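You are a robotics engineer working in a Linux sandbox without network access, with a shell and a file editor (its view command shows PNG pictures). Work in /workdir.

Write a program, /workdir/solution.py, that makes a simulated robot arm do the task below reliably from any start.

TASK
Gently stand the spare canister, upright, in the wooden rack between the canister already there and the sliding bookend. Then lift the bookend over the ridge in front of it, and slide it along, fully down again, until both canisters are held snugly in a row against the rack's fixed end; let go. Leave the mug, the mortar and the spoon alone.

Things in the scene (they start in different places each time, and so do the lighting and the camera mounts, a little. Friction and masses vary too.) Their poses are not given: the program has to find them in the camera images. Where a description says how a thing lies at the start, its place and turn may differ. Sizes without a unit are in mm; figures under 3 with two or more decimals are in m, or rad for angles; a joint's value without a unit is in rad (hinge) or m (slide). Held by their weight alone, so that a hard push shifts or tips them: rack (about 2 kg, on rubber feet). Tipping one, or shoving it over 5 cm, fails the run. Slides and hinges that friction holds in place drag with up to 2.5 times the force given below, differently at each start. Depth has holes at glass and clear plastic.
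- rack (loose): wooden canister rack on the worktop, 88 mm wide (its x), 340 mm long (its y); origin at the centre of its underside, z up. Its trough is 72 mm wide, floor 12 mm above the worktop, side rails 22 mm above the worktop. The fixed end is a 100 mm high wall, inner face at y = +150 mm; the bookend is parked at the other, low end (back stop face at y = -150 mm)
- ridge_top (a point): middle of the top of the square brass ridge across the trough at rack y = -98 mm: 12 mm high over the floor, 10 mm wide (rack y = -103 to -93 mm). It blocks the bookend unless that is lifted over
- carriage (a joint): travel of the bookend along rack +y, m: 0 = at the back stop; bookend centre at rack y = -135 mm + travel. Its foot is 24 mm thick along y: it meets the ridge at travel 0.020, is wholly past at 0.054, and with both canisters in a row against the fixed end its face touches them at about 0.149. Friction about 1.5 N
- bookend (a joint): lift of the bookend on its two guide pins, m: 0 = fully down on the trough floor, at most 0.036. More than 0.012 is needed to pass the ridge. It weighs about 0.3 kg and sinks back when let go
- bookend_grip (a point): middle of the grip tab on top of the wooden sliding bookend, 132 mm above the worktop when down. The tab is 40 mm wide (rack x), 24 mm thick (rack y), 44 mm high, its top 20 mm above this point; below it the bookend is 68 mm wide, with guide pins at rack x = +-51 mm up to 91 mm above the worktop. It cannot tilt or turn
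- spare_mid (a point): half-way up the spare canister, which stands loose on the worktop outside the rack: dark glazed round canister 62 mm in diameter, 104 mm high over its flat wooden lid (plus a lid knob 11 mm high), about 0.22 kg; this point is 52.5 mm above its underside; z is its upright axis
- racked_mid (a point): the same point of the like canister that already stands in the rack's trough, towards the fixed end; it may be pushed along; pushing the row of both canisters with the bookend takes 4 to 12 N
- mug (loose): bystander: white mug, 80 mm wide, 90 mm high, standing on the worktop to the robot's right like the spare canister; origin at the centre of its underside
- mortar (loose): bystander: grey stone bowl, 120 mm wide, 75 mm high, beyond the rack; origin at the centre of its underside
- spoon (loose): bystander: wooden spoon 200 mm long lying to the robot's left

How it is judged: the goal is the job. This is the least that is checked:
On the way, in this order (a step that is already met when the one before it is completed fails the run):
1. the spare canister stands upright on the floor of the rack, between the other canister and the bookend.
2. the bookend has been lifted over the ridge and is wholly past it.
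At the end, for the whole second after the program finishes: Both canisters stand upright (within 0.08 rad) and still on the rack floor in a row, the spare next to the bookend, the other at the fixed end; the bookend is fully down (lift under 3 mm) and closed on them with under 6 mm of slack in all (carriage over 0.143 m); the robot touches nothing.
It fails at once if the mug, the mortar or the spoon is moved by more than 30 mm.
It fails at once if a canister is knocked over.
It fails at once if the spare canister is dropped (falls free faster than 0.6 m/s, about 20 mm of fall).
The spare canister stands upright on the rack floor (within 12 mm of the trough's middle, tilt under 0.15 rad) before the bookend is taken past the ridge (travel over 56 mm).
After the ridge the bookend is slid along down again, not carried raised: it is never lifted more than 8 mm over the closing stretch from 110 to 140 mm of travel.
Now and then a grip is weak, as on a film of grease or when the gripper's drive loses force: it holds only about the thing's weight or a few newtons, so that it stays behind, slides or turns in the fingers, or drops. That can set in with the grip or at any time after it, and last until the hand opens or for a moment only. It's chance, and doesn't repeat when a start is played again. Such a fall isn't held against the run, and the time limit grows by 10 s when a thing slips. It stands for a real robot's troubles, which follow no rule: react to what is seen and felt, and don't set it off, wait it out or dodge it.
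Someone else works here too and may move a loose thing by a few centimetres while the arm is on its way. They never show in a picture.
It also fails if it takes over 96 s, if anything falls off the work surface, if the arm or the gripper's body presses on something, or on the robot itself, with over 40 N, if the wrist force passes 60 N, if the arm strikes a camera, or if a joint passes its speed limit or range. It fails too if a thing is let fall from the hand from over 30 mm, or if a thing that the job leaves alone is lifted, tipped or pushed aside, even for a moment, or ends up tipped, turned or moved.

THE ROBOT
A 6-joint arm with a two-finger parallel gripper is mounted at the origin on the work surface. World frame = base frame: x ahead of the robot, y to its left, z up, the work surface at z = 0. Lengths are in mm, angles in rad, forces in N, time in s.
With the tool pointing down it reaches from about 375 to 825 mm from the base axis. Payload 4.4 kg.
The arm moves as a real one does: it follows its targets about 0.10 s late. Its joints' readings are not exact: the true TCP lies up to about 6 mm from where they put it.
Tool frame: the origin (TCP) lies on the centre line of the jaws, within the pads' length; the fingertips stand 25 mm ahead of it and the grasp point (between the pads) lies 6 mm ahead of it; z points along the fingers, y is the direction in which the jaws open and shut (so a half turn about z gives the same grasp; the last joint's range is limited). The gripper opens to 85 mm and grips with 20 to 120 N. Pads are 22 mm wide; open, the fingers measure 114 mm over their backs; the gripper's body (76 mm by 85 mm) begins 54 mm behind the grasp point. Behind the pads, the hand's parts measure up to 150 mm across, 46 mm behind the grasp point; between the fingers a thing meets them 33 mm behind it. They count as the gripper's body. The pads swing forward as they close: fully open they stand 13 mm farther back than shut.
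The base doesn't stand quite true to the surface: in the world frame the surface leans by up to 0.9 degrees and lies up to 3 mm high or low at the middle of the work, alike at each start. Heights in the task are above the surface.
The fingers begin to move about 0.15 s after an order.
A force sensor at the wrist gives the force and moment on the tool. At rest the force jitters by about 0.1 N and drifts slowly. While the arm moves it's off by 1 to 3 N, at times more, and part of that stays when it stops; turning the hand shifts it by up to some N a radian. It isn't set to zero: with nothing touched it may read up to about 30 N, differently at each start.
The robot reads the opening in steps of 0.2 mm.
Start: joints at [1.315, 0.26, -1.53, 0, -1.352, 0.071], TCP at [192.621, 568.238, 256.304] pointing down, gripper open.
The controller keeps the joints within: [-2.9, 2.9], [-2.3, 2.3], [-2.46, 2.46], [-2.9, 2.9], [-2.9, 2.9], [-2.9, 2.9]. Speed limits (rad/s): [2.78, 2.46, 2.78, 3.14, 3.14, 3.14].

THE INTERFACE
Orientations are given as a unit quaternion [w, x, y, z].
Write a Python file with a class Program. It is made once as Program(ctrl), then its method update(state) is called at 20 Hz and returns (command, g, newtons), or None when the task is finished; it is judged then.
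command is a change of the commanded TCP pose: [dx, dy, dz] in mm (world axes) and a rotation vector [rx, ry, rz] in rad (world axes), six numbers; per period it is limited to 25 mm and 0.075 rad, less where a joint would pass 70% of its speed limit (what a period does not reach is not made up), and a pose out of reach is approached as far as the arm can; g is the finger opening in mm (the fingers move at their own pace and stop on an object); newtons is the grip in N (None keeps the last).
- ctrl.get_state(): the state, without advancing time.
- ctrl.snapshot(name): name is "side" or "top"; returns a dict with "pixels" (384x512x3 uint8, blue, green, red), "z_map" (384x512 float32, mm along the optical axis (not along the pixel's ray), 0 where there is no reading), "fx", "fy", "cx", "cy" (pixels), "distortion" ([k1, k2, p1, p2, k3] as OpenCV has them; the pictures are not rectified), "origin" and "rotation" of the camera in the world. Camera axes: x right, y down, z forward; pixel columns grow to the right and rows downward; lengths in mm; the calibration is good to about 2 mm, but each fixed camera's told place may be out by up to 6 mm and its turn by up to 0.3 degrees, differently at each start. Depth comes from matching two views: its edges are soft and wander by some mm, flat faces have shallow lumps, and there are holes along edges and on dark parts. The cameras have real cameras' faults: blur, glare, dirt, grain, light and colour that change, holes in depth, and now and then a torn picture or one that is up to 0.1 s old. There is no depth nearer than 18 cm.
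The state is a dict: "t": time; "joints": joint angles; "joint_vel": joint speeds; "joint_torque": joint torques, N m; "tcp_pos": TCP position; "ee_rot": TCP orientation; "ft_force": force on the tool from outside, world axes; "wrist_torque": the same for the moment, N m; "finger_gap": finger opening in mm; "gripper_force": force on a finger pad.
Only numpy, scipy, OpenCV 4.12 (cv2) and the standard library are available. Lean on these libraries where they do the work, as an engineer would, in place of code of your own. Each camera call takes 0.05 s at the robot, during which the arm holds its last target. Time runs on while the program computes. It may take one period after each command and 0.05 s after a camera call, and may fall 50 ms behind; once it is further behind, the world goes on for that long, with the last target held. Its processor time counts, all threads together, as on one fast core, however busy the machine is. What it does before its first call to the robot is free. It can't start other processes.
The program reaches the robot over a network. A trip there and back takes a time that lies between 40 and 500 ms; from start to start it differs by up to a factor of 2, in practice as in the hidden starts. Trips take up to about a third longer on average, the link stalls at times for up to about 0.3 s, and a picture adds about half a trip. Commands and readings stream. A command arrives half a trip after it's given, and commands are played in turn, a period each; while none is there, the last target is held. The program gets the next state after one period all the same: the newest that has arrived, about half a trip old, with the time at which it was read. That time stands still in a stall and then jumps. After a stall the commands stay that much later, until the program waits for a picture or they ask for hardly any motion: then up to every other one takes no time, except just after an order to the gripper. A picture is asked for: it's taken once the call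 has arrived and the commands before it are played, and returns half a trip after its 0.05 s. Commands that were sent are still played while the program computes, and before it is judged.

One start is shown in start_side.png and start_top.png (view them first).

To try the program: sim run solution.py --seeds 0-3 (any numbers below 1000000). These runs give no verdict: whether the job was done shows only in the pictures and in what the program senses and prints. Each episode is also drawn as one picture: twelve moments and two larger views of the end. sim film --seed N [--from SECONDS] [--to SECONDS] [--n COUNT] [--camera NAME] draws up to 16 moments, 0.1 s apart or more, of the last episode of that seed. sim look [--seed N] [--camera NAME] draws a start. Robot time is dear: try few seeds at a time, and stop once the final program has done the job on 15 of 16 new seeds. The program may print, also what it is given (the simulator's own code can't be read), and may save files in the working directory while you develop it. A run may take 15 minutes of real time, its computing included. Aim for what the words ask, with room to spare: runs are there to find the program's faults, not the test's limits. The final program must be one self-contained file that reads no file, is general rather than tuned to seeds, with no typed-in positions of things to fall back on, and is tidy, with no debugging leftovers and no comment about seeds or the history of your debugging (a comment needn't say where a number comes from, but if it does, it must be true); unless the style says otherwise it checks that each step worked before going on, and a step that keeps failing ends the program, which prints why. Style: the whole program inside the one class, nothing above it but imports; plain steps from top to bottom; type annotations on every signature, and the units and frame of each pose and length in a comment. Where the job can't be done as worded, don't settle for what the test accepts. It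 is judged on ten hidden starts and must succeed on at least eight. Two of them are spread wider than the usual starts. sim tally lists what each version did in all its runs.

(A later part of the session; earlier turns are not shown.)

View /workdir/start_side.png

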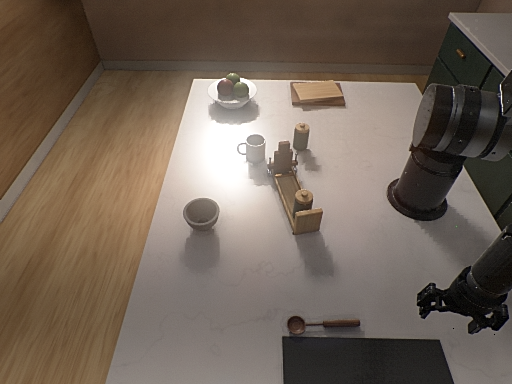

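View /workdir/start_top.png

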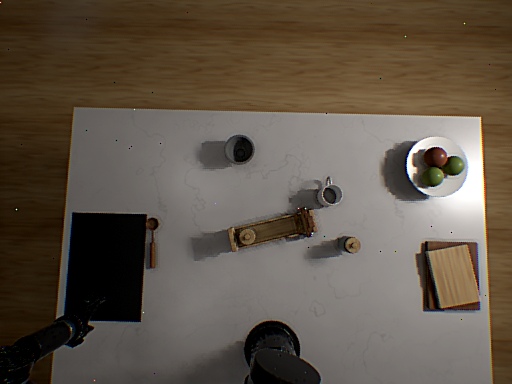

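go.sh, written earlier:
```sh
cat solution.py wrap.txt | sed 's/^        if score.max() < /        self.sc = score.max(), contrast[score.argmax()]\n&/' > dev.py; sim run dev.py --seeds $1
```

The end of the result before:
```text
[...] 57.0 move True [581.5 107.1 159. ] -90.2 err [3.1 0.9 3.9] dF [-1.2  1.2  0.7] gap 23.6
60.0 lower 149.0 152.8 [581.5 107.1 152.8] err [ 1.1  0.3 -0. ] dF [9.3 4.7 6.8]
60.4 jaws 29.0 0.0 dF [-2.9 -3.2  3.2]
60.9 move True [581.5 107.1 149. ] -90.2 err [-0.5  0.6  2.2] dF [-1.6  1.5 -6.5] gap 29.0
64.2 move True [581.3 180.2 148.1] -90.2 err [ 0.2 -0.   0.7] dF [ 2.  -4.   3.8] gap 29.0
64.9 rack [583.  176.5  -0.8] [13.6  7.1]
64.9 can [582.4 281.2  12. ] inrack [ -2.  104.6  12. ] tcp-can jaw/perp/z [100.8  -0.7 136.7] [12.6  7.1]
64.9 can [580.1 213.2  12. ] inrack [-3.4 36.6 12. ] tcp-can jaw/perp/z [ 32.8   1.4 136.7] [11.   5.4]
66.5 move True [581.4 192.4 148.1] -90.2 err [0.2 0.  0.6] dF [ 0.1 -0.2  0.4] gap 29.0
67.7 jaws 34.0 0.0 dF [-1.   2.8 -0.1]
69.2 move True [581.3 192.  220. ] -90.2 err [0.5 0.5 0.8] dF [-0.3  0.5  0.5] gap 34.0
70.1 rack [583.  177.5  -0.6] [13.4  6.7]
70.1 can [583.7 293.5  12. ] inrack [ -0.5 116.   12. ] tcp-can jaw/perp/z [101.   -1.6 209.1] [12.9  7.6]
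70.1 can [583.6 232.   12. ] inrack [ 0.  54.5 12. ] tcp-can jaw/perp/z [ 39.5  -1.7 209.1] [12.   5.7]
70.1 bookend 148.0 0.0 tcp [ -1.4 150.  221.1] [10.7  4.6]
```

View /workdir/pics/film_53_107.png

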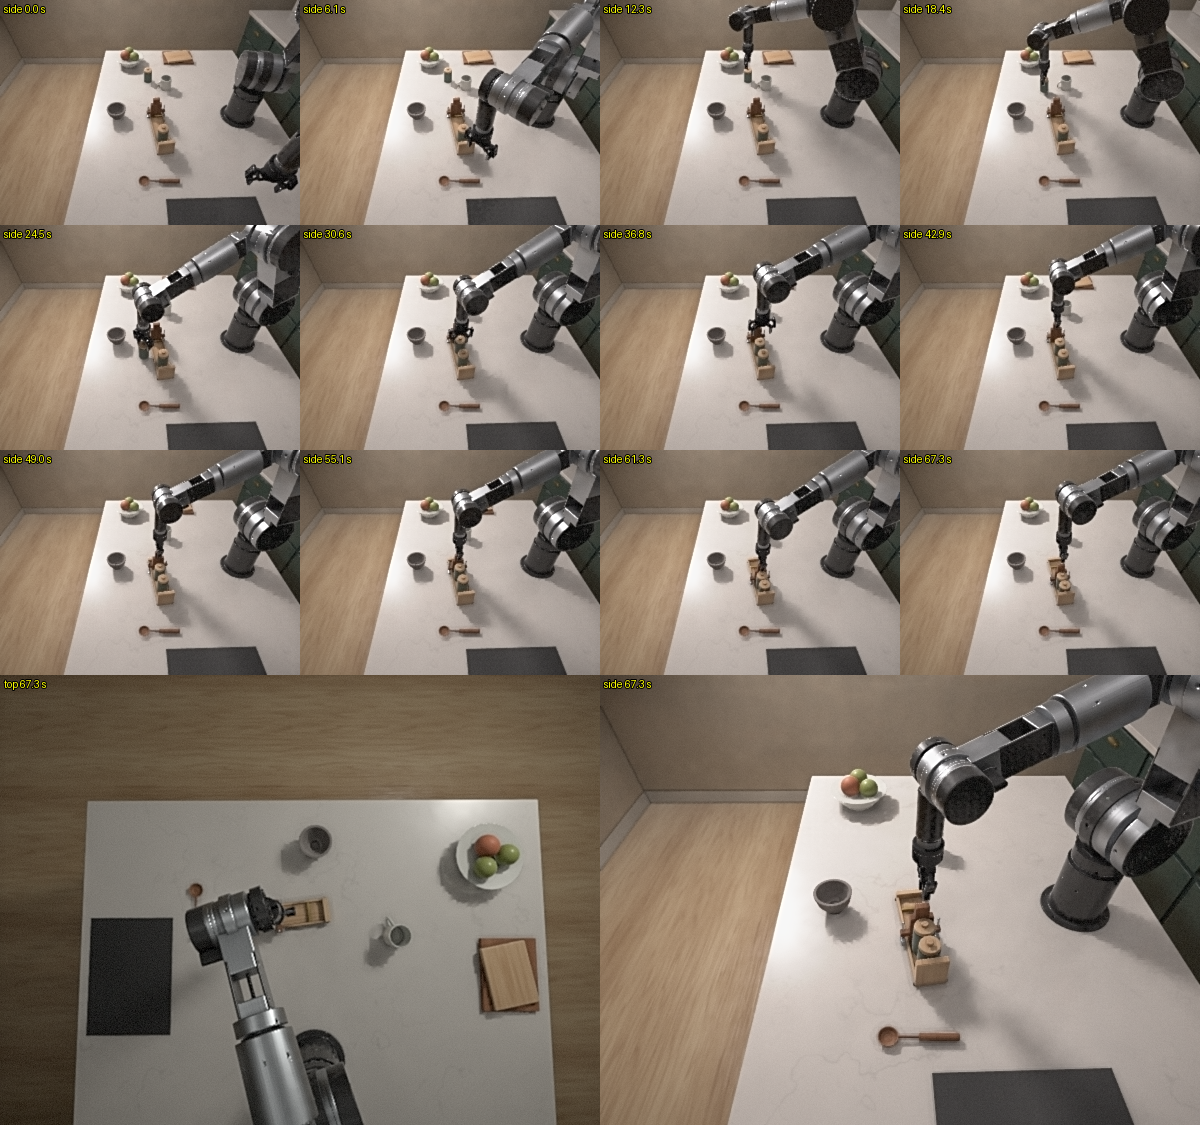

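```bash
cd /workdir && awk 'length>120' solution.py; grep -n "lambda\|seed\|debug" solution.py; python3 - <<'E'
import ast,re
s=open('solution.py').read();t=ast.parse(s)
for n in ast.walk(t):
    if isinstance(n,ast.FunctionDef):
        if n.returns is None or any(a.annotation is None and a.arg!='self' for a in n.args.args):print('ann',n.name)
        if len(re.findall(r'\b'+n.name+r'\b',s))<2:print('unused',n.name)
for c in re.findall(r'^    ([A-Z_]+) =',s,re.M):
    if len(re.findall(r'\b'+c+r'\b',s))<2:print('unused',c)
E
sim run solution.py --seeds 200-207 | grep -v drawn
```

```text
unused __init__
unused update
seed 200: ran (67.97 s, 3.43 s of it while the program computed)
  peaks (forces smoothed over 0.04 s; joint_speed as a share of its limit): {'wrist_N': 22.81, 'joint_speed': 0.42}
  printed:
    Done: the bookend is closed on both canisters.
seed 201: ran (61.08 s, 3.5 s of it while the program computed)
  peaks (forces smoothed over 0.04 s; joint_speed as a share of its limit): {'wrist_N': 19.81, 'joint_speed': 0.49}
  printed:
    Done: the bookend is closed on both canisters.
seed 202: ran (62.7 s, 3.48 s of it while the program computed)
  peaks (forces smoothed over 0.04 s; joint_speed as a share of its limit): {'wrist_N': 17.49, 'joint_speed': 0.42}
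  printed:
    Done: the bookend is closed on both canisters.
seed 203: ran (71.79 s, 3.98 s of it while the program computed)
  peaks (forces smoothed over 0.04 s; joint_speed as a share of its limit): {'wrist_N': 19.3, 'joint_speed': 0.48}; upsets: ['spare was moved 23 mm at 7.2 s']
  printed:
    Failed to stand the spare canister in the rack: it slips in the jaws.
    Done: the bookend is closed on both canisters.
seed 204: ran (60.92 s, 3.57 s of it while the program computed)
  peaks (forces smoothed over 0.04 s; joint_speed as a share of its limit): {'wrist_N': 18.89, 'joint_speed': 0.47}
  printed:
    Done: the bookend is closed on both canisters.
seed 205: ran (59.61 s, 3.43 s of it while the program computed)
  peaks (forces smoothed over 0.04 s; joint_speed as a share of its limit): {'wrist_N': 20.59, 'joint_speed': 0.46}; upsets: ['spare was moved 21 mm at 6.8 s']
  printed:
    Done: the bookend is closed on both canisters.
seed 206: ran (73.93 s, 3.61 s of it while the program computed)
  peaks (forces smoothed over 0.04 s; joint_speed as a share of its limit): {'wrist_N': 20.02, 'joint_speed': 0.48}; upsets: ['spare was moved 22 mm at 7.1 s']
  printed:
    Failed to stand the spare canister in the rack: it slips in the jaws.
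    Done: the bookend is closed on both canisters.
seed 207: ran (80.96 s, 4.02 s of it while the program computed)
  peaks (forces smoothed over 0.04 s; joint_speed as a share of its limit): {'wrist_N': 25.49, 'joint_speed': 0.48}; upsets: ['spare was moved 16 mm at 5.6 s']
  printed:
    Failed to stand the spare canister in the rack: it landed on the rail.
    Done: the bookend is closed on both canisters.
8 run
```

```bash
cd /workdir && ls -t pics | head -8; sim film --seed 207 --from 24 --to 48 --n 16
```

```text
film_63_207.png
film_63_206.png
film_63_205.png
film_63_204.png
film_63_203.png
film_63_202.png
film_63_201.png
film_63_200.png
picture: /workdir/pics/part_3_207.png
```

View /workdir/pics/part_3_207.png

```bash
cd /workdir && sh go.sh 206-207 | grep -v drawn; for f in $(ls -t logs/*.txt | head -2); do echo == $f; head -62 $f | cut -c1-150; done
```

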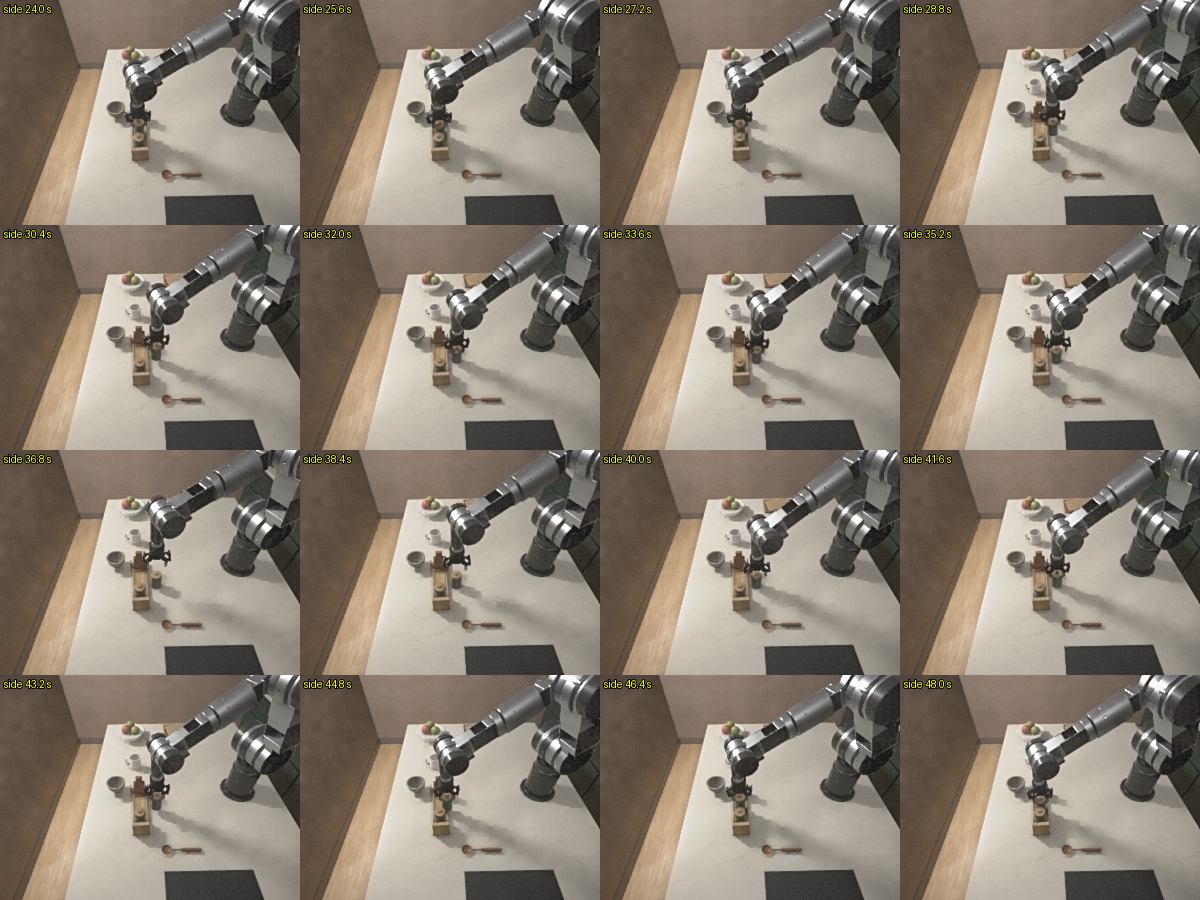

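```text
seed 206: ran (64.03 s, 2.83 s of it while the program computed)
  peaks (forces smoothed over 0.04 s; joint_speed as a share of its limit): {'wrist_N': 21.78, 'joint_speed': 0.48}; upsets: ['spare was moved 22 mm at 7.0 s']
  printed:
    Done: the bookend is closed on both canisters.
    log 49814
seed 207: ran (59.75 s, 3.31 s of it while the program computed)
  peaks (forces smoothed over 0.04 s; joint_speed as a share of its limit): {'wrist_N': 15.05, 'joint_speed': 0.47}; upsets: ['spare was moved 16 mm at 5.5 s']
  printed:
    Done: the bookend is closed on both canisters.
    log 51651
2 run
== logs/49814.txt
2.3 rack [514.  127.   -6.2] [14.9  9. ]
2.3 bookend 13.0 0.0 tcp [-369.9  537.6  253.5] [16.4  9.9]
2.3 can [ 352.5 -264.     0. ] inrack [-118.4 -406.1    0. ] tcp-can jaw/perp/z [-162.8  831.1  253.5] [15.9 10. ]
8.1 move True [ 352.5 -264.   150. ] -94.6 err [-1.9  1.3 -2.7] dF [ 0.   0.3 -0.6] gap 85.0
8.9 wrist [-3.   0.5  0. ] [19.6 13.6]
8.9 can [ 348.1 -243.3    0. ] inrack [-128.1 -385.9    0. ] tcp-can jaw/perp/z [ 19.7   5.1 149.9] [16.3 10.6]
10.1 move True [ 348.1 -243.3  150. ] -95.8 err [-0.1  1.3 -0.6] dF [ 0.1  0.4 -0.1] gap 85.0
10.9 wrist [-0.5  0.5  0. ] [20.  13.9]
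10.9 can [ 347.  -245.6    0. ] inrack [-129.4 -387.9    0. ] tcp-can jaw/perp/z [ -2.6   0.7 150.3] [16.2 10.6]
10.9 rack [517.5 125.5  -6.2] [15.1  9. ]
13.0 move True [ 347.  -245.6   94. ] -95.8 err [-0.1  0.8  0.3] dF [-0.4  0.1  0.1] gap 85.0
13.7 jaws 61.4 17.9 dF [-0.   2.6 20.8]
14.6 move True [ 347.  -245.6  104. ] -95.8 err [-1.8  1.7 -1.2] dF [  0.3  -3.  -23.6] gap 61.2
19.1 move True [384. 108. 104.] -96.0 err [0.1 0.1 0.6] dF [0.  0.4 0.4] gap 61.2
21.5 move True [422.8 133.8 104. ] -146.5 err [2.3 1.5 3.4] dF [ 0.1 -0.6 -0. ] gap 61.2
23.4 move True [422.8 133.8 128. ] -186.2 err [1.1 1.1 2.6] dF [-0.1 -0.4  0.2] gap 61.2
24.2 wrist [1.5 0.5 0. ] [22.  15.4]
24.2 rack [516.  125.5  -6.2] [15.3  9.2]
24.2 can [422.5 133.4  35.1] inrack [-93.8  -2.2  35.1] tcp-can jaw/perp/z [-0.4 -1.  93.5] [17.2 10.9]
26.6 move True [516.  124.4 128. ] -186.2 err [-0.3  0.5  0.2] dF [ 0.4  0.1 -0.3] gap 61.2
27.4 wrist [0.5 2.5 0. ] [20.6 14. ]
27.4 rack [518.5 122.5  -4.9] [13.2  8. ]
27.4 can [514.7 121.6  35.3] inrack [-3.7 -1.2 35.3] tcp-can jaw/perp/z [-1.2 -3.1 93. ] [16.2  9.9]
29.2 move True [519.  123.8 110. ] -186.2 err [0.2 0.2 1.2] dF [-0.2 -0.1  0.2] gap 61.2
30.3 lower 106.5 108.3 [519.  123.8 108.3] err [-0.4 -0.   0. ] dF [-1.2 -0.4  6.1]
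30.9 jaws 84.8 0.0 dF [ 1.   0.5 -3.1]
32.1 move True [519.  123.8 184. ] -186.2 err [1.  0.5 2.5] dF [ 0.  -0.1  0. ] gap 85.0
32.9 rack [515.5 123.5  -6.2] [13.6  8.5]
32.9 can [516.  120.6  14.5] inrack [ 0.8 -2.8 14.5] tcp-can jaw/perp/z [ -3.1  -3.9 170.2] [14.5  8.9]
35.6 move True [502.3   2.2 205. ] -96.2 err [0.4 1.5 2.2] dF [ 0.5 -0.   0.5] gap 85.0
36.4 wrist [ 0. -2.  0.] [20.8 14.4]
36.4 rack [515.5 125.5  -6.4] [14.8  8.7]
36.4 bookend 13.0 0.0 tcp [  0.8  11.4 206. ] [16.2  9.9]
36.4 bookend 13.0 0.0 tcp [  0.8  11.4 206. ] [16.2  9.9]
38.2 move True [501.9   4.3 149. ] -96.4 err [-0.2 -0.   1. ] dF [-0.1  0.2  0.1] gap 54.0
39.0 jaws 23.6 25.6 dF [-0.6 -1.7  9.1]
40.4 move True [503.    4.4 171. ] -96.4 err [-1.6 -0.2 -1. ] dF [ -5.4   0.1 -12.5] gap 23.6
42.1 move True [504.8  26.6 169. ] -96.4 err [-0.2 -0.1  4.2] dF [2.8 0.3 0.7] gap 23.6
42.5 rack [515.5 126.   -6.4] [15.2  8.6]
44.2 move True [507.7  59.5 170.6] -96.4 err [ 1.4 -0.4  0.4] dF [-3.9 -1.1 -0.5] gap 23.6
44.7 rack [516.5 125.5  -5.8] [13.7  7.6]
47.0 move True [507.7  59.5 159. ] -96.4 err [5.2 1.5 5.5] dF [-0.4  0.4  0.4] gap 23.6
51.5 lower 149.0 149.5 [507.7  59.5 149.5] err [ 2.1  0.8 -0. ] dF [12.7  3.5  5. ]
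52.0 jaws 29.0 0.0 dF [-4.2 -1.3  5. ]
52.2 move True [507.7  59.5 149. ] -96.4 err [1.1 0.6 0.2] dF [-1.2 -0.1 -6.9] gap 29.0
55.5 move True [514.9 129.4 148.4] -96.4 err [ 0.1 -0.2  0.6] dF [ 3.2 -4.5  2.9] gap 29.0
56.3 rack [518.5 125.5  -6.4] [14.8  8.4]
56.3 can [531.3 229.8  12. ] inrack [  1.1 105.1  12. ] tcp-can jaw/perp/z [101.3  -5.1 137. ] [15.1  9.5]
56.3 can [519.4 161.2  12. ] inrack [-3.1 35.6 12. ] tcp-can jaw/perp/z [ 31.8  -0.9 137. ] [12.3  7.6]
57.9 move True [516.1 141.6 148.4] -96.4 err [ 0.2 -0.4  0.6] dF [-3.1  0.3 -0.9] gap 29.0
59.7 jaws 33.3 0.0 dF [ 1.6  2.1 -1.8]
61.2 move True [516.1 142.1 220. ] -96.4 err [0.4 0.9 1.1] dF [ 0.1  2.5 -0.6] gap 34.0
62.5 rack [518.5 126.   -6.4] [14.6  8.2]
62.5 can [533.2 243.3  12. ] inrack [  1.6 118.2  12. ] tcp-can jaw/perp/z [102.   -5.3 209.2] [14.9  9.4]
62.5 can [528.8 175.6  12. ] inrack [ 4.8 50.5 12. ] tcp-can jaw/perp/z [ 34.3  -8.4 209.2] [13.5  7.3]
62.5 bookend 148.5 0.0 tcp [ -3.7 151.2 221.2] [14.1  7.5]
== logs/51651.txt
1.5 rack [635.5 162.    2.9] [12.8  6.9]
1.5 bookend 8.0 0.0 tcp [-424.1  562.8  253.3] [18.6 12. ]
1.5 can [ 552. -142.    0.] inrack [ -99.  -299.3    0. ] tcp-can jaw/perp/z [-362.   709.5  253.3] [16.3 10.2]
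7.4 move True [ 552. -142.  150.] -69.4 err [-1.5  0.5 -1.4] dF [0.3 0.5 0.4] gap 85.0
7.9 wrist [ 5.5 12.   0. ] [21.  14.4]
7.9 can [ 562.9 -152.1    0. ] inrack [ -82.5 -298.3    0. ] tcp-can jaw/perp/z [-14.1  -7.5 149.9] [16.5 10.6]
8.9 move True [ 562.9 -152.1  150. ] -61.6 err [3.  0.  3.3] dF [ 0.1 -0.3  0. ] gap 85.0
9.5 wrist [-0.5  0.   0. ] [20.6 14.2]
9.5 can [ 563.3 -151.4    0. ] inrack [ -82.6 -297.5    0. ] tcp-can jaw/perp/z [  0.4  -0.2 151.2] [16.2 10.5]
9.5 rack [630.  150.    2.8] [13.   6.8]
11.6 move True [ 563.3 -151.4   94. ] -61.6 err [-0.4 -0.2  0.7] dF [-0.2  0.2  0.2] gap 85.0
12.3 jaws 61.4 20.2 dF [ 0.4  0.9 14.7]
13.1 move True [ 563.3 -151.4  104. ] -61.6 err [-2.1  0.5 -1.7] dF [ -0.4  -0.9 -18. ] gap 61.2
16.1 move True [448.  60. 104.] -61.4 err [0.2 0.  0.5] dF [-0.   0.2  0.3] gap 61.2
19.3 move True [534.5 158.4 104. ] -131.3 err [0.3 0.4 0.2] dF [ 0.3 -0.2  0.4] gap 61.2
21.3 move True [534.5 158.4 128. ] -177.3 err [1.1 0.5 2.8] dF [-0.   0.  -0.3] gap 61.2
21.9 wrist [-2. -2.  0.] [18.9 12.9]
21.9 rack [632.  152.5   2.6] [13.6  7.3]
21.9 can [534.4 156.1  34.3] inrack [-97.3   8.   34.3] tcp-can jaw/perp/z [-0.6 -2.5 94.5] [17.  10.7]
24.2 move True [631.1 169.3 128. ] -177.5 err [0.1 0.2 0.3] dF [0.1 0.2 0.2] gap 61.2
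24.7 wrist [ 0.  -0.5  0. ] [17.5 13.9]
24.7 rack [629.5 153.5   2. ] [11.2  6.2]
24.7 can [631.9 167.5  31.8] inrack [ 2.8 13.9 31.8] tcp-can jaw/perp/z [ 0.4 -2.  96.5] [16.1 10.5]
26.5 move True [628.4 169.8 110. ] -177.5 err [-0.1  0.6  1.2] dF [ 0.2 -0.   0. ] gap 61.2
28.0 lower 106.5 107.2 [628.4 169.8 107.2] err [ 0.1  0.1 -0. ] dF [-1.2  0.2  7.4]
28.5 jaws 84.8 0.0 dF [ 1.4 -0.2 -4.2]
29.7 move True [628.4 169.8 184. ] -177.5 err [0.8 0.5 2.6] dF [-0.4  0.  -0.3] gap 85.0
30.3 rack [632.  152.5   2.9] [11.   6.2]
30.3 can [627.9 166.7  12. ] inrack [-3.4 14.3 12. ] tcp-can jaw/perp/z [ -1.2  -3.5 172.9] [15.1  9.7]
33.0 move True [638.5  25.7 205. ] -87.1 err [0.3 2.2 1.9] dF [-0.2 -0.2 -0.6] gap 85.0
33.5 wrist [1. 2. 0.] [20.5 14.1]
33.5 rack [631.  150.5   2.8] [13.   6.5]
33.5 bookend 8.0 0.0 tcp [  1.6  10.2 205.7] [18.1 11.7]
33.5 bookend 8.0 0.0 tcp [  1.6  10.2 205.7] [18.1 11.7]
35.4 move True [637.1  23.6 149. ] -87.3 err [-0.2 -0.   0.3] dF [-0.1 -0.2 -0.7] gap 54.0
36.1 jaws 23.6 25.9 dF [-0.1 -0.7  7.8]
37.5 move True [637.7  23.7 171. ] -87.3 err [-0.2 -0.   0.1] dF [ -5.1  -0.1 -10.5] gap 23.6
38.9 move True [635.7  51.1 170.7] -87.3 err [ 0.6 -0.4  1.5] dF [ 1.2 -2.8  0.1] gap 23.6
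39.1 rack [630.5 151.    3.1] [12.5  6.4]
40.9 move True [634.1  84.1 169.1] -87.3 err [-0.5 -0.3  1.1] dF [4.2 0.2 0.5] gap 23.6
41.1 rack [624.5 150.5   0.7] [12.3  5.8]
43.1 move True [634.1  84.1 159. ] -87.3 err [4.2 1.2 5.1] dF [-6.2  1.9 -0.1] gap 23.6
47.4 lower 149.0 149.1 [634.1  84.1 149.1] err [1.  0.6 0. ] dF [4.3 4.6 4.6]
47.8 jaws 29.0 0.0 dF [-3.  -0.8  3.1]
48.1 move True [634.1  84.1 149. ] -87.3 err [ 1.   0.6 -0. ] dF [-1.8 -0.3 -4.9] gap 29.0
51.3 move True [633.3 155.2 148.4] -87.3 err [0.4 0.4 1. ] dF [-0.6 -4.5  3.8] gap 29.0
51.9 rack [632.  152.    2.8] [12.5  6.2]
51.9 can [631.3 253.9  12. ] inrack [  4.2 101.8  12. ] tcp-can jaw/perp/z [ 98.2  -2.4 137.4] [11.2  5.1]
51.9 can [626.8 193.   12. ] inrack [-3.2 41.2 12. ] tcp-can jaw/perp/z [ 37.5   5.1 137.4] [12.3  6.4]
53.5 move True [633.1 168.1 148.4] -87.3 err [0.1 0.3 0.6] dF [ 0.1  0.  -6.9] gap 29.0
55.9 jaws 33.5 0.0 dF [ 0.2  2.2 -0.1]
57.4 move True [633.1 171.2 220. ] -87.3 err [0.5 0.5 0.2] dF [0.3 1.7 0.8] gap 34.0
58.2 rack [632.5 154.5   2.8] [13.6  7. ]
58.2 can [631.8 272.4  12. ] inrack [  4.9 117.8  12. ] tcp-can jaw/perp/z [100.7  -3.1 209. ] [11.3  5.2]
58.2 can [625.8 210.9  12. ] inrack [-4.  56.7 12. ] tcp-can jaw/perp/z [ 39.7   5.9 209. ] [12.8  6.8]
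58.2 bookend 148.5 0.0 tcp [  1.8 152.  221. ] [14.9  8.7]
```

```bash
cd /workdir && sim film --seed 203 --from 12 --to 36 --n 16; sim tally | tail -8
```

View /workdir/pics/film_63_206.png

```text
picture: /workdir/pics/part_4_203.png
version 18, dev.py: 1 runs, on seeds 13; peak wrist force 31 N, highest fall 5 mm, largest shift of a thing to be left alone 0 mm
version 19, solution.py: 8 runs, on seeds 100-107; peak wrist force 27 N, highest fall 0 mm, largest shift of a thing to be left alone 0 mm
version 20, dev.py: 4 runs, on seeds 103-105,107; peak wrist force 61 N, highest fall 0 mm, largest shift of a thing to be left alone 0 mm
version 21, dev.py: 1 runs, on seeds 103; peak wrist force 59 N, highest fall 0 mm, largest shift of a thing to be left alone 0 mm
version 22, dev.py: 6 runs, on seeds 103-105,107,206-207; peak wrist force 22 N, highest fall 0 mm, largest shift of a thing to be left alone 0 mm
version 23, dev.py: 1 runs, on seeds 104; peak wrist force 15 N, highest fall 0 mm, largest shift of a thing to be left alone 0 mm
version 24, dev.py: 1 runs, on seeds 105; peak wrist force 24 N, highest fall 0 mm, largest shift of a thing to be left alone 0 mm
version 25, solution.py as it stands: 8 runs, on seeds 200-207; peak wrist force 26 N, highest fall 0 mm, largest shift of a thing to be left alone 0 mm
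```

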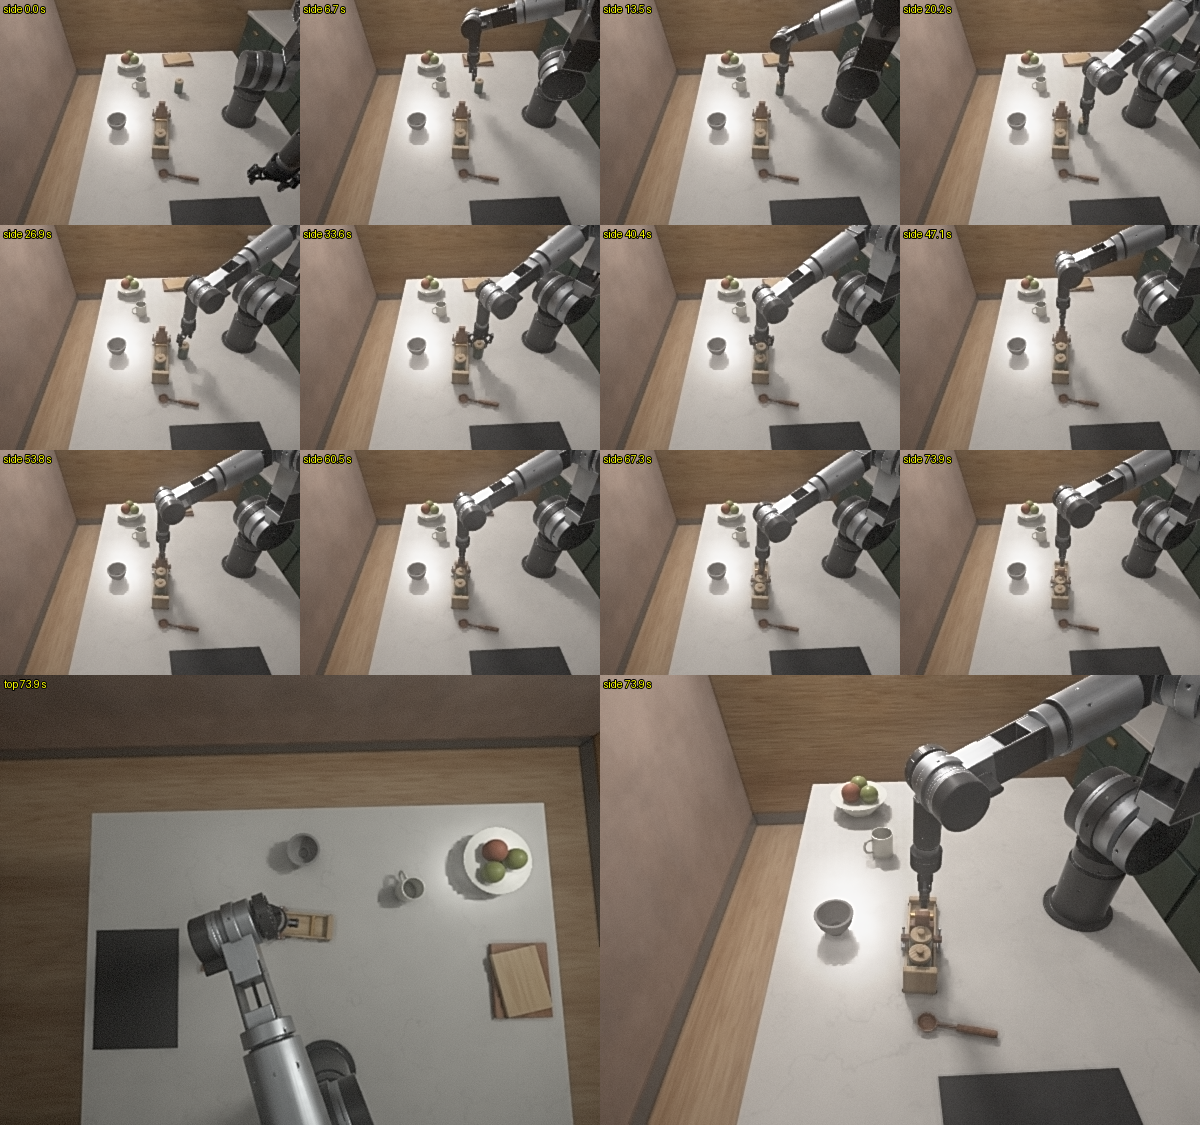

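View /workdir/pics/part_4_203.png

```bash
cd /workdir && python3 - <<'E'
import glob,re,pickle,numpy as np
for f in sorted(glob.glob('logs/*.txt')):
    T=open(f).read().splitlines();L=pickle.load(open(f[:-3]+'pkl','rb'))['L']
    j=[float(l.split()[0]) for l in T if ' jaws 6' in l]
    if not j: continue
    tare=L[(L[:,0]>j[0]-1.0)&(L[:,0]<j[0]-.7),10].mean()
    o=[]
    for l in T:
        t=float(l.split()[0]);i=np.searchsorted(L[:,0],t)
        if ' can ' in l and 55<L[min(i,len(L)-1),14]<65:
            z=float(re.search(r'perp/z \[(.*?)\]',l)[1].split()[2])
            if z<112 and z>80:o.append('[%.0f z%.1f]'%(t,z))
        if ' move ' in l and t>j[0] and 55<L[min(i,len(L)-1),14]<65 and t<30:o.append('%.1f'%(tare-L[i-4:i,10].mean()))
    print(f[5:10],' '.join(o))
E
```

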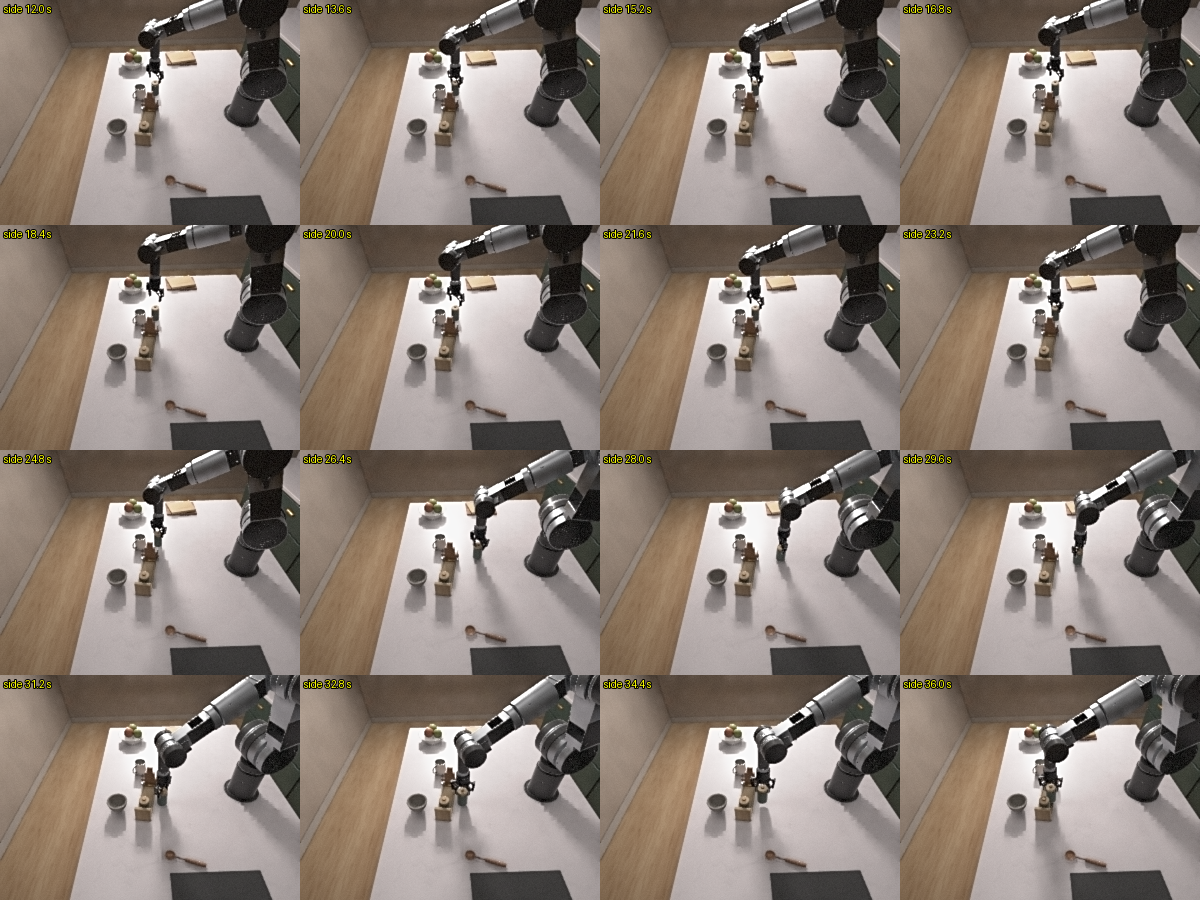

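```text
48069 2.3 2.1 1.9 2.0 [25 z92.0] 2.1 [28 z94.0] 2.1
Traceback (most recent call last):
  File "<stdin>", line 11, in <module>
TypeError: 'NoneType' object is not subscriptable
```

```bash
cd /workdir && python3 - <<'E'
import glob,re,pickle,numpy as np
for f in sorted(glob.glob('logs/*.txt')):
    T=open(f).read().splitlines();L=pickle.load(open(f[:-3]+'pkl','rb'))['L']
    j=[float(l.split()[0]) for l in T if ' jaws 6' in l]
    if not j or 'perp/z' not in ' '.join(T): continue
    tare=L[(L[:,0]>j[0]-1.0)&(L[:,0]<j[0]-.7),10].mean()
    o=[]
    for l in T:
        t=float(l.split()[0]);i=np.searchsorted(L[:,0],t)
        if ' can ' in l and 55<L[min(i,len(L)-1),14]<65:
            z=float(re.search(r'perp/z \[(.*?)\]',l)[1].split()[2])
            if z<112 and z>80:o.append('[%.0f z%.1f]'%(t,z))
        if ' move ' in l and t>j[0] and 55<L[min(i,len(L)-1),14]<65 and t<30:o.append('%.1f'%(tare-L[i-4:i,10].mean()))
    print(f[5:10],' '.join(o))
E
```

```text
48069 2.3 2.1 1.9 2.0 [25 z92.0] 2.1 [28 z94.0] 2.1
48514 2.2 [15 z99.5] 2.2 2.3 2.2 [24 z95.5] 2.7 [27 z99.0] 2.2
48755 3.1 3.1 2.8 2.3 [27 z94.5] 3.0 [30 z93.5]
48978 2.3 2.3 2.1 1.9 [24 z92.0] 2.2 [27 z94.0] 2.5
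49112 2.2 [14 z95.0] 2.2 2.4 2.4 [24 z92.5] 2.1 [27 z93.5] 2.3
49152 1.8 2.0 2.2 2.3 [26 z91.5] 1.9 [29 z92.5]
49391 1.8 [15 z96.0] 2.3 1.6 1.8 [24 z93.5] 2.2 [28 z92.0] 2.1
49446 2.3 [14 z98.5] 2.1 2.1 2.4 [23 z95.5] 2.1 [26 z95.5] 2.5
49498 2.5 2.9 2.9 2.4 [23 z94.0] 2.5 [27 z96.5] 2.8
49553 2.5 [14 z95.5] 2.6 2.4 1.8 [22 z94.5] 2.4 [25 z95.5] 2.1
49814 3.2 3.0 3.1 3.1 [24 z93.5] 3.4 [27 z93.0] 2.9
50135 2.5 [14 z99.0] 2.8 3.2 2.8 [23 z94.0] 2.7 [26 z93.5] 2.6
50357 2.1 0.2 [16 z104.0] [16 z103.0] -0.5 2.1 [34 z92.5] [37 z95.5]
50453 0.8 [16 z99.5] 1.5 1.3 1.2 [26 z93.5] 1.4 [29 z93.0]
50857 2.0 [14 z97.0] 1.6 1.9 2.3 [22 z95.5] 2.0 [24 z96.0] 2.0
51518 1.5 1.9 1.8 1.7 [20 z94.0] [32 z97.0] [34 z92.5] [37 z93.5]
51596 1.8 1.9 2.1 2.0 [29 z94.0] 2.0 [30 z93.0]
51651 3.4 3.1 3.5 3.3 [22 z94.5] 3.2 [25 z96.5] 3.2
51746 1.9 1.8 2.4 2.1 [22 z89.5] 1.4 [25 z91.5] 2.3
51840 1.7 1.6 1.6 2.1 [24 z92.5] 1.1 [28 z107.0] [28 z108.0] -17.1 -17.1 [39 z95.5] [41 z94.0] [44 z95.5] [56 z93.0] [58 z93.0] [62 z92.0]
52096 2.1 [15 z94.0] 2.1 2.5 2.1 [24 z92.5] 2.0 [27 z92.0] 2.0
52110 2.1 [14 z94.0] 1.9 1.8 2.1 [24 z93.0] 1.8 [27 z94.0] 1.8
```

```bash
cd /workdir && sim run solution.py --seeds 208-215 | grep -v drawn; sim tally | tail -1; python3 - <<'E'
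import cv2,glob,os,numpy as np
T=[]
for s in range(200,216):
    f=sorted(glob.glob('pics/film_*_%d.png'%s),key=os.path.getmtime)
    f=f[0] if s<208 else f[-1]
    im=cv2.imread(f)[675:,600:];c=cv2.resize(im[170:350,230:390],(320,360),interpolation=cv2.INTER_CUBIC);cv2.putText(c,str(s),(3,18),0,.6,(0,0,255),2);T.append(c)
T+=[T[0]*0]*2
cv2.imwrite('pics/ends.png',np.vstack([np.hstack(T[i:i+6]) for i in range(0,18,6)]))
E
```

View /workdir/pics/ends.png

```text
seed 208: ran (63.42 s, 3.52 s of it while the program computed)
  peaks (forces smoothed over 0.04 s; joint_speed as a share of its limit): {'wrist_N': 14.75, 'joint_speed': 0.49}
  printed:
    Done: the bookend is closed on both canisters.
seed 209: ran (65.18 s, 3.62 s of it while the program computed)
  peaks (forces smoothed over 0.04 s; joint_speed as a share of its limit): {'wrist_N': 19.18, 'joint_speed': 0.41}
  printed:
    Done: the bookend is closed on both canisters.
seed 210: ran (64.6 s, 3.55 s of it while the program computed)
  peaks (forces smoothed over 0.04 s; joint_speed as a share of its limit): {'wrist_N': 19.6, 'joint_speed': 0.41}; upsets: ['spare was moved 23 mm at 7.6 s']
  printed:
    Done: the bookend is closed on both canisters.
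seed 211: ran (63.54 s, 3.34 s of it while the program computed)
  peaks (forces smoothed over 0.04 s; joint_speed as a share of its limit): {'wrist_N': 17.09, 'joint_speed': 0.49}; upsets: ['spare was moved 22 mm at 6.1 s']
  printed:
    Done: the bookend is closed on both canisters.
seed 212: ran (60.8 s, 3.45 s of it while the program computed)
  peaks (forces smoothed over 0.04 s; joint_speed as a share of its limit): {'wrist_N': 13.98, 'joint_speed': 0.42}
  printed:
    Done: the bookend is closed on both canisters.
seed 213: ran (68.68 s, 3.62 s of it while the program computed)
  peaks (forces smoothed over 0.04 s; joint_speed as a share of its limit): {'wrist_N': 21.5, 'joint_speed': 0.49}
  printed:
    Done: the bookend is closed on both canisters.
seed 214: ran (65.46 s, 3.63 s of it while the program computed)
  peaks (forces smoothed over 0.04 s; joint_speed as a share of its limit): {'wrist_N': 17.15, 'joint_speed': 0.48}; upsets: ['spare was moved 24 mm at 7.3 s']
  printed:
    Done: the bookend is closed on both canisters.
seed 215: ran (64.73 s, 3.51 s of it while the program computed)
  peaks (forces smoothed over 0.04 s; joint_speed as a share of its limit): {'wrist_N': 18.14, 'joint_speed': 0.42}; upsets: ['spare was moved 25 mm at 6.6 s']
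  printed:
    Done: the bookend is closed on both canisters.
8 run
version 25, solution.py as it stands: 16 runs, on seeds 200-215; peak wrist force 26 N, highest fall 0 mm, largest shift of a thing to be left alone 0 mm
```

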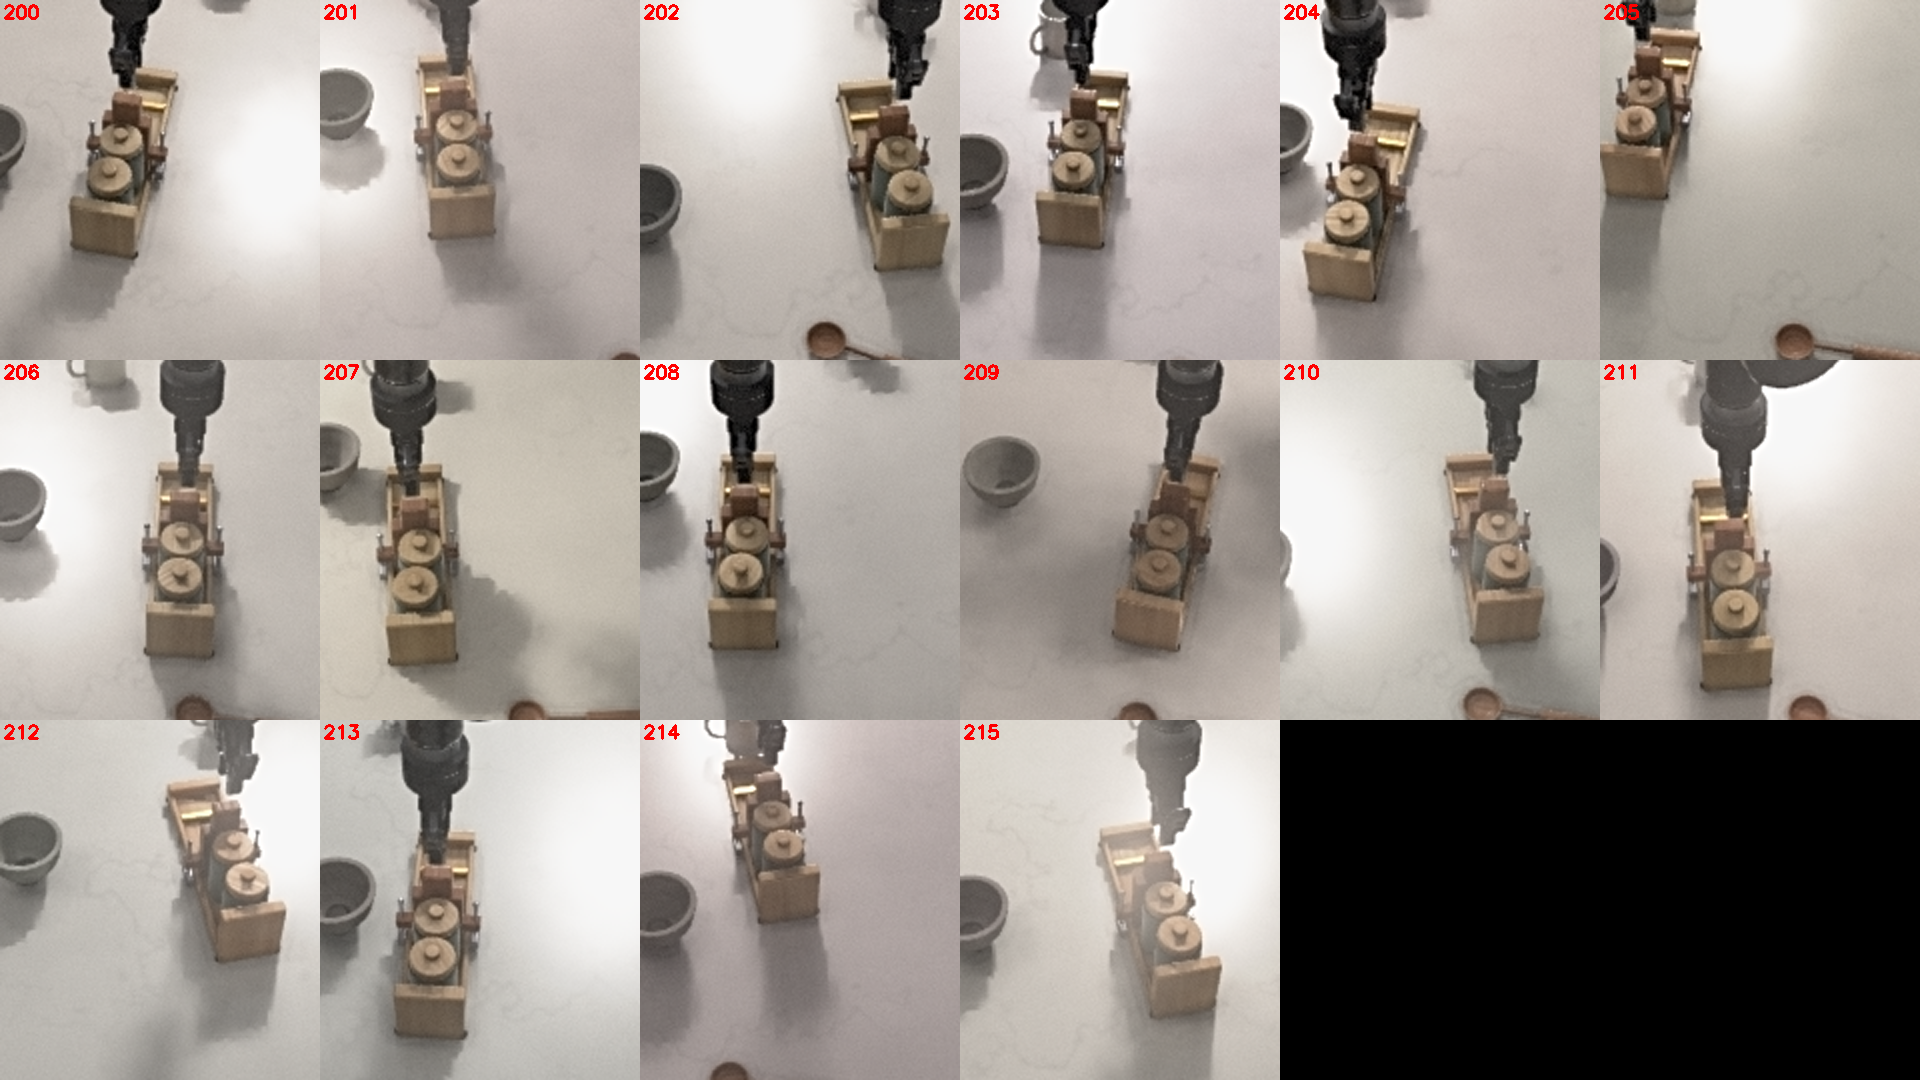

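```bash
cd /workdir && cp solution.py v_tested.py && sed -i "s/GRIP = 20.0  # N: light.*/GRIP = 20.0  # N: the gripper's lightest/" solution.py && diff v_tested.py solution.py; python3 -c "
import ast;print(ast.dump(ast.parse(open('solution.py').read()))==ast.dump(ast.parse(open('v_tested.py').read())))"; grep -n "#" solution.py | sed -n 25,200p | grep -v -- "-----" | cut -c1-170 | tail -45
```

```text
27c27
<     GRIP = 20.0  # N: light, so that the pads slide before anything is pressed hard
---
>     GRIP = 20.0  # N: the gripper's lightest
True
53:    TAB_GRIP = 149.0  # mm, bench z of the TCP on the tab of the lowered bookend
54:    HOP = 22.0  # mm, lift of the bookend over the ridge
55:    LANDING = 68.0  # mm of travel at which the bookend is set down again
56:    PAST = 61.0  # mm of measured travel from which the bookend is surely past the ridge
61:        self.forces = deque([self.state["ft_force"]], maxlen=4)  # N, world axes: the newest readings
62:        self.level = Rotation.identity()  # bench axes to world axes
63:        self.cameras = {}  # by name: "origin" (mm, bench), "axes" (bench) and depth "scale"
65:        self.target = np.zeros(3)  # mm, bench: commanded TCP
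66:        self.yaw = 0.0  # rad, bench: commanded hand yaw
67:        self.attitude = Rotation.identity()  # world: commanded hand orientation
68:        self.opening = 85.0  # mm: commanded jaw opening
69:        self.held = 0.0  # mm: width of what the jaws grip, 0 when empty
70:        self.tare = 0.0  # N: upward wrist force just before the jaws shut
72:        self.rack = np.zeros(3)  # mm, mm, rad, bench
73:        self.spare = np.zeros(3)  # mm, bench
74:        self.beside = np.zeros(2)  # mm, bench xy: free place beside the spare's slot
75:        self.row = []  # mm, rack y of the canisters in the trough, from the fixed end
76:        self.travel = 0.0  # mm, of the bookend
77:        self.lift = 0.0  # mm, of the bookend
78:        self.raised = False  # whether the bookend has been lifted yet
79:        self.clutter = np.zeros((0, 3))  # mm, bench: points on whatever else stands on the worktop
117:            if not slipped or self._weight() > 1.0:  # else it already rests on something
161:            # With the jaws along the way the hand is narrow, and the pads steady a canister that slips.
186:        floor = self.FLOOR + self._hang()  # mm, bench z of the TCP at touchdown
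206:        allowed = 8.5 if self._weight() > 1.0 else 5.5  # mm that it may seem to hang too low
216:            # It may hang lower than it was gripped and, after a fault, be above the ridge.
233:        over = self.ON_RIDGE[0] + 4.5  # mm of travel that a bookend caught on the ridge does not reach
243:            self._fit_rack(self._look(1), 20.0)  # the bookend's drag can take the rack along
257:            for reach in (40.0, 16.0):  # mm; twice, as the travel found may change the lift to expect
280:        play = (self.opening - self.TAB) / 2  # mm between the pushing finger and a centred tab
288:        slack = np.median([self.CLOSED - self._hand_travel() + play + 2.5, *self._slack()])  # mm
297:        slack = np.median(np.abs([*self._slack(), self.CLOSED - self.travel]))  # mm; glare may spoil one measure
308:        face = self.PARKED + self.travel + self.TAB / 2  # mm, rack y
354:        overlap = min(self.travel - self.ON_RIDGE[0], self.ON_RIDGE[1] - self.travel)  # mm
408:        room = np.min([self._distance_map(8.0) - self.RADIUS,  # mm to spare round the canister,
409:                       self._distance_map(70.0) - 48.0,  # the fingers
410:                       self._distance_map(125.0) - 70.0,  # and the knuckles
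529:        step = 0.14  # mm a period: slow, because the readings come late and contact is stiff
549:        gaps = {}  # mm, by the time of the reading
591:        smooth = 0.58 * grey + 3.0 * (smooth - grey)  # hue counts more than brightness, as shadows lack it
599:            shift = -self._fit_wrist(view)  # mm, bench axes
673:        values, template = (np.interp(image, [0, 22, 170], [0, 50, 170]).astype(np.float32)  # makes low rails count
685:        self.travel = self.ON_RIDGE[0] / 2  # the middle of where the bookend can be parked
751:        for radius, heights in ((36.0, np.arange(110, 145, 3)), (29.5, np.arange(172, 208, 3))):  # mm: hand, wrist
812:        lever = 150.0  # mm: turns are searched as arcs of this radius
```

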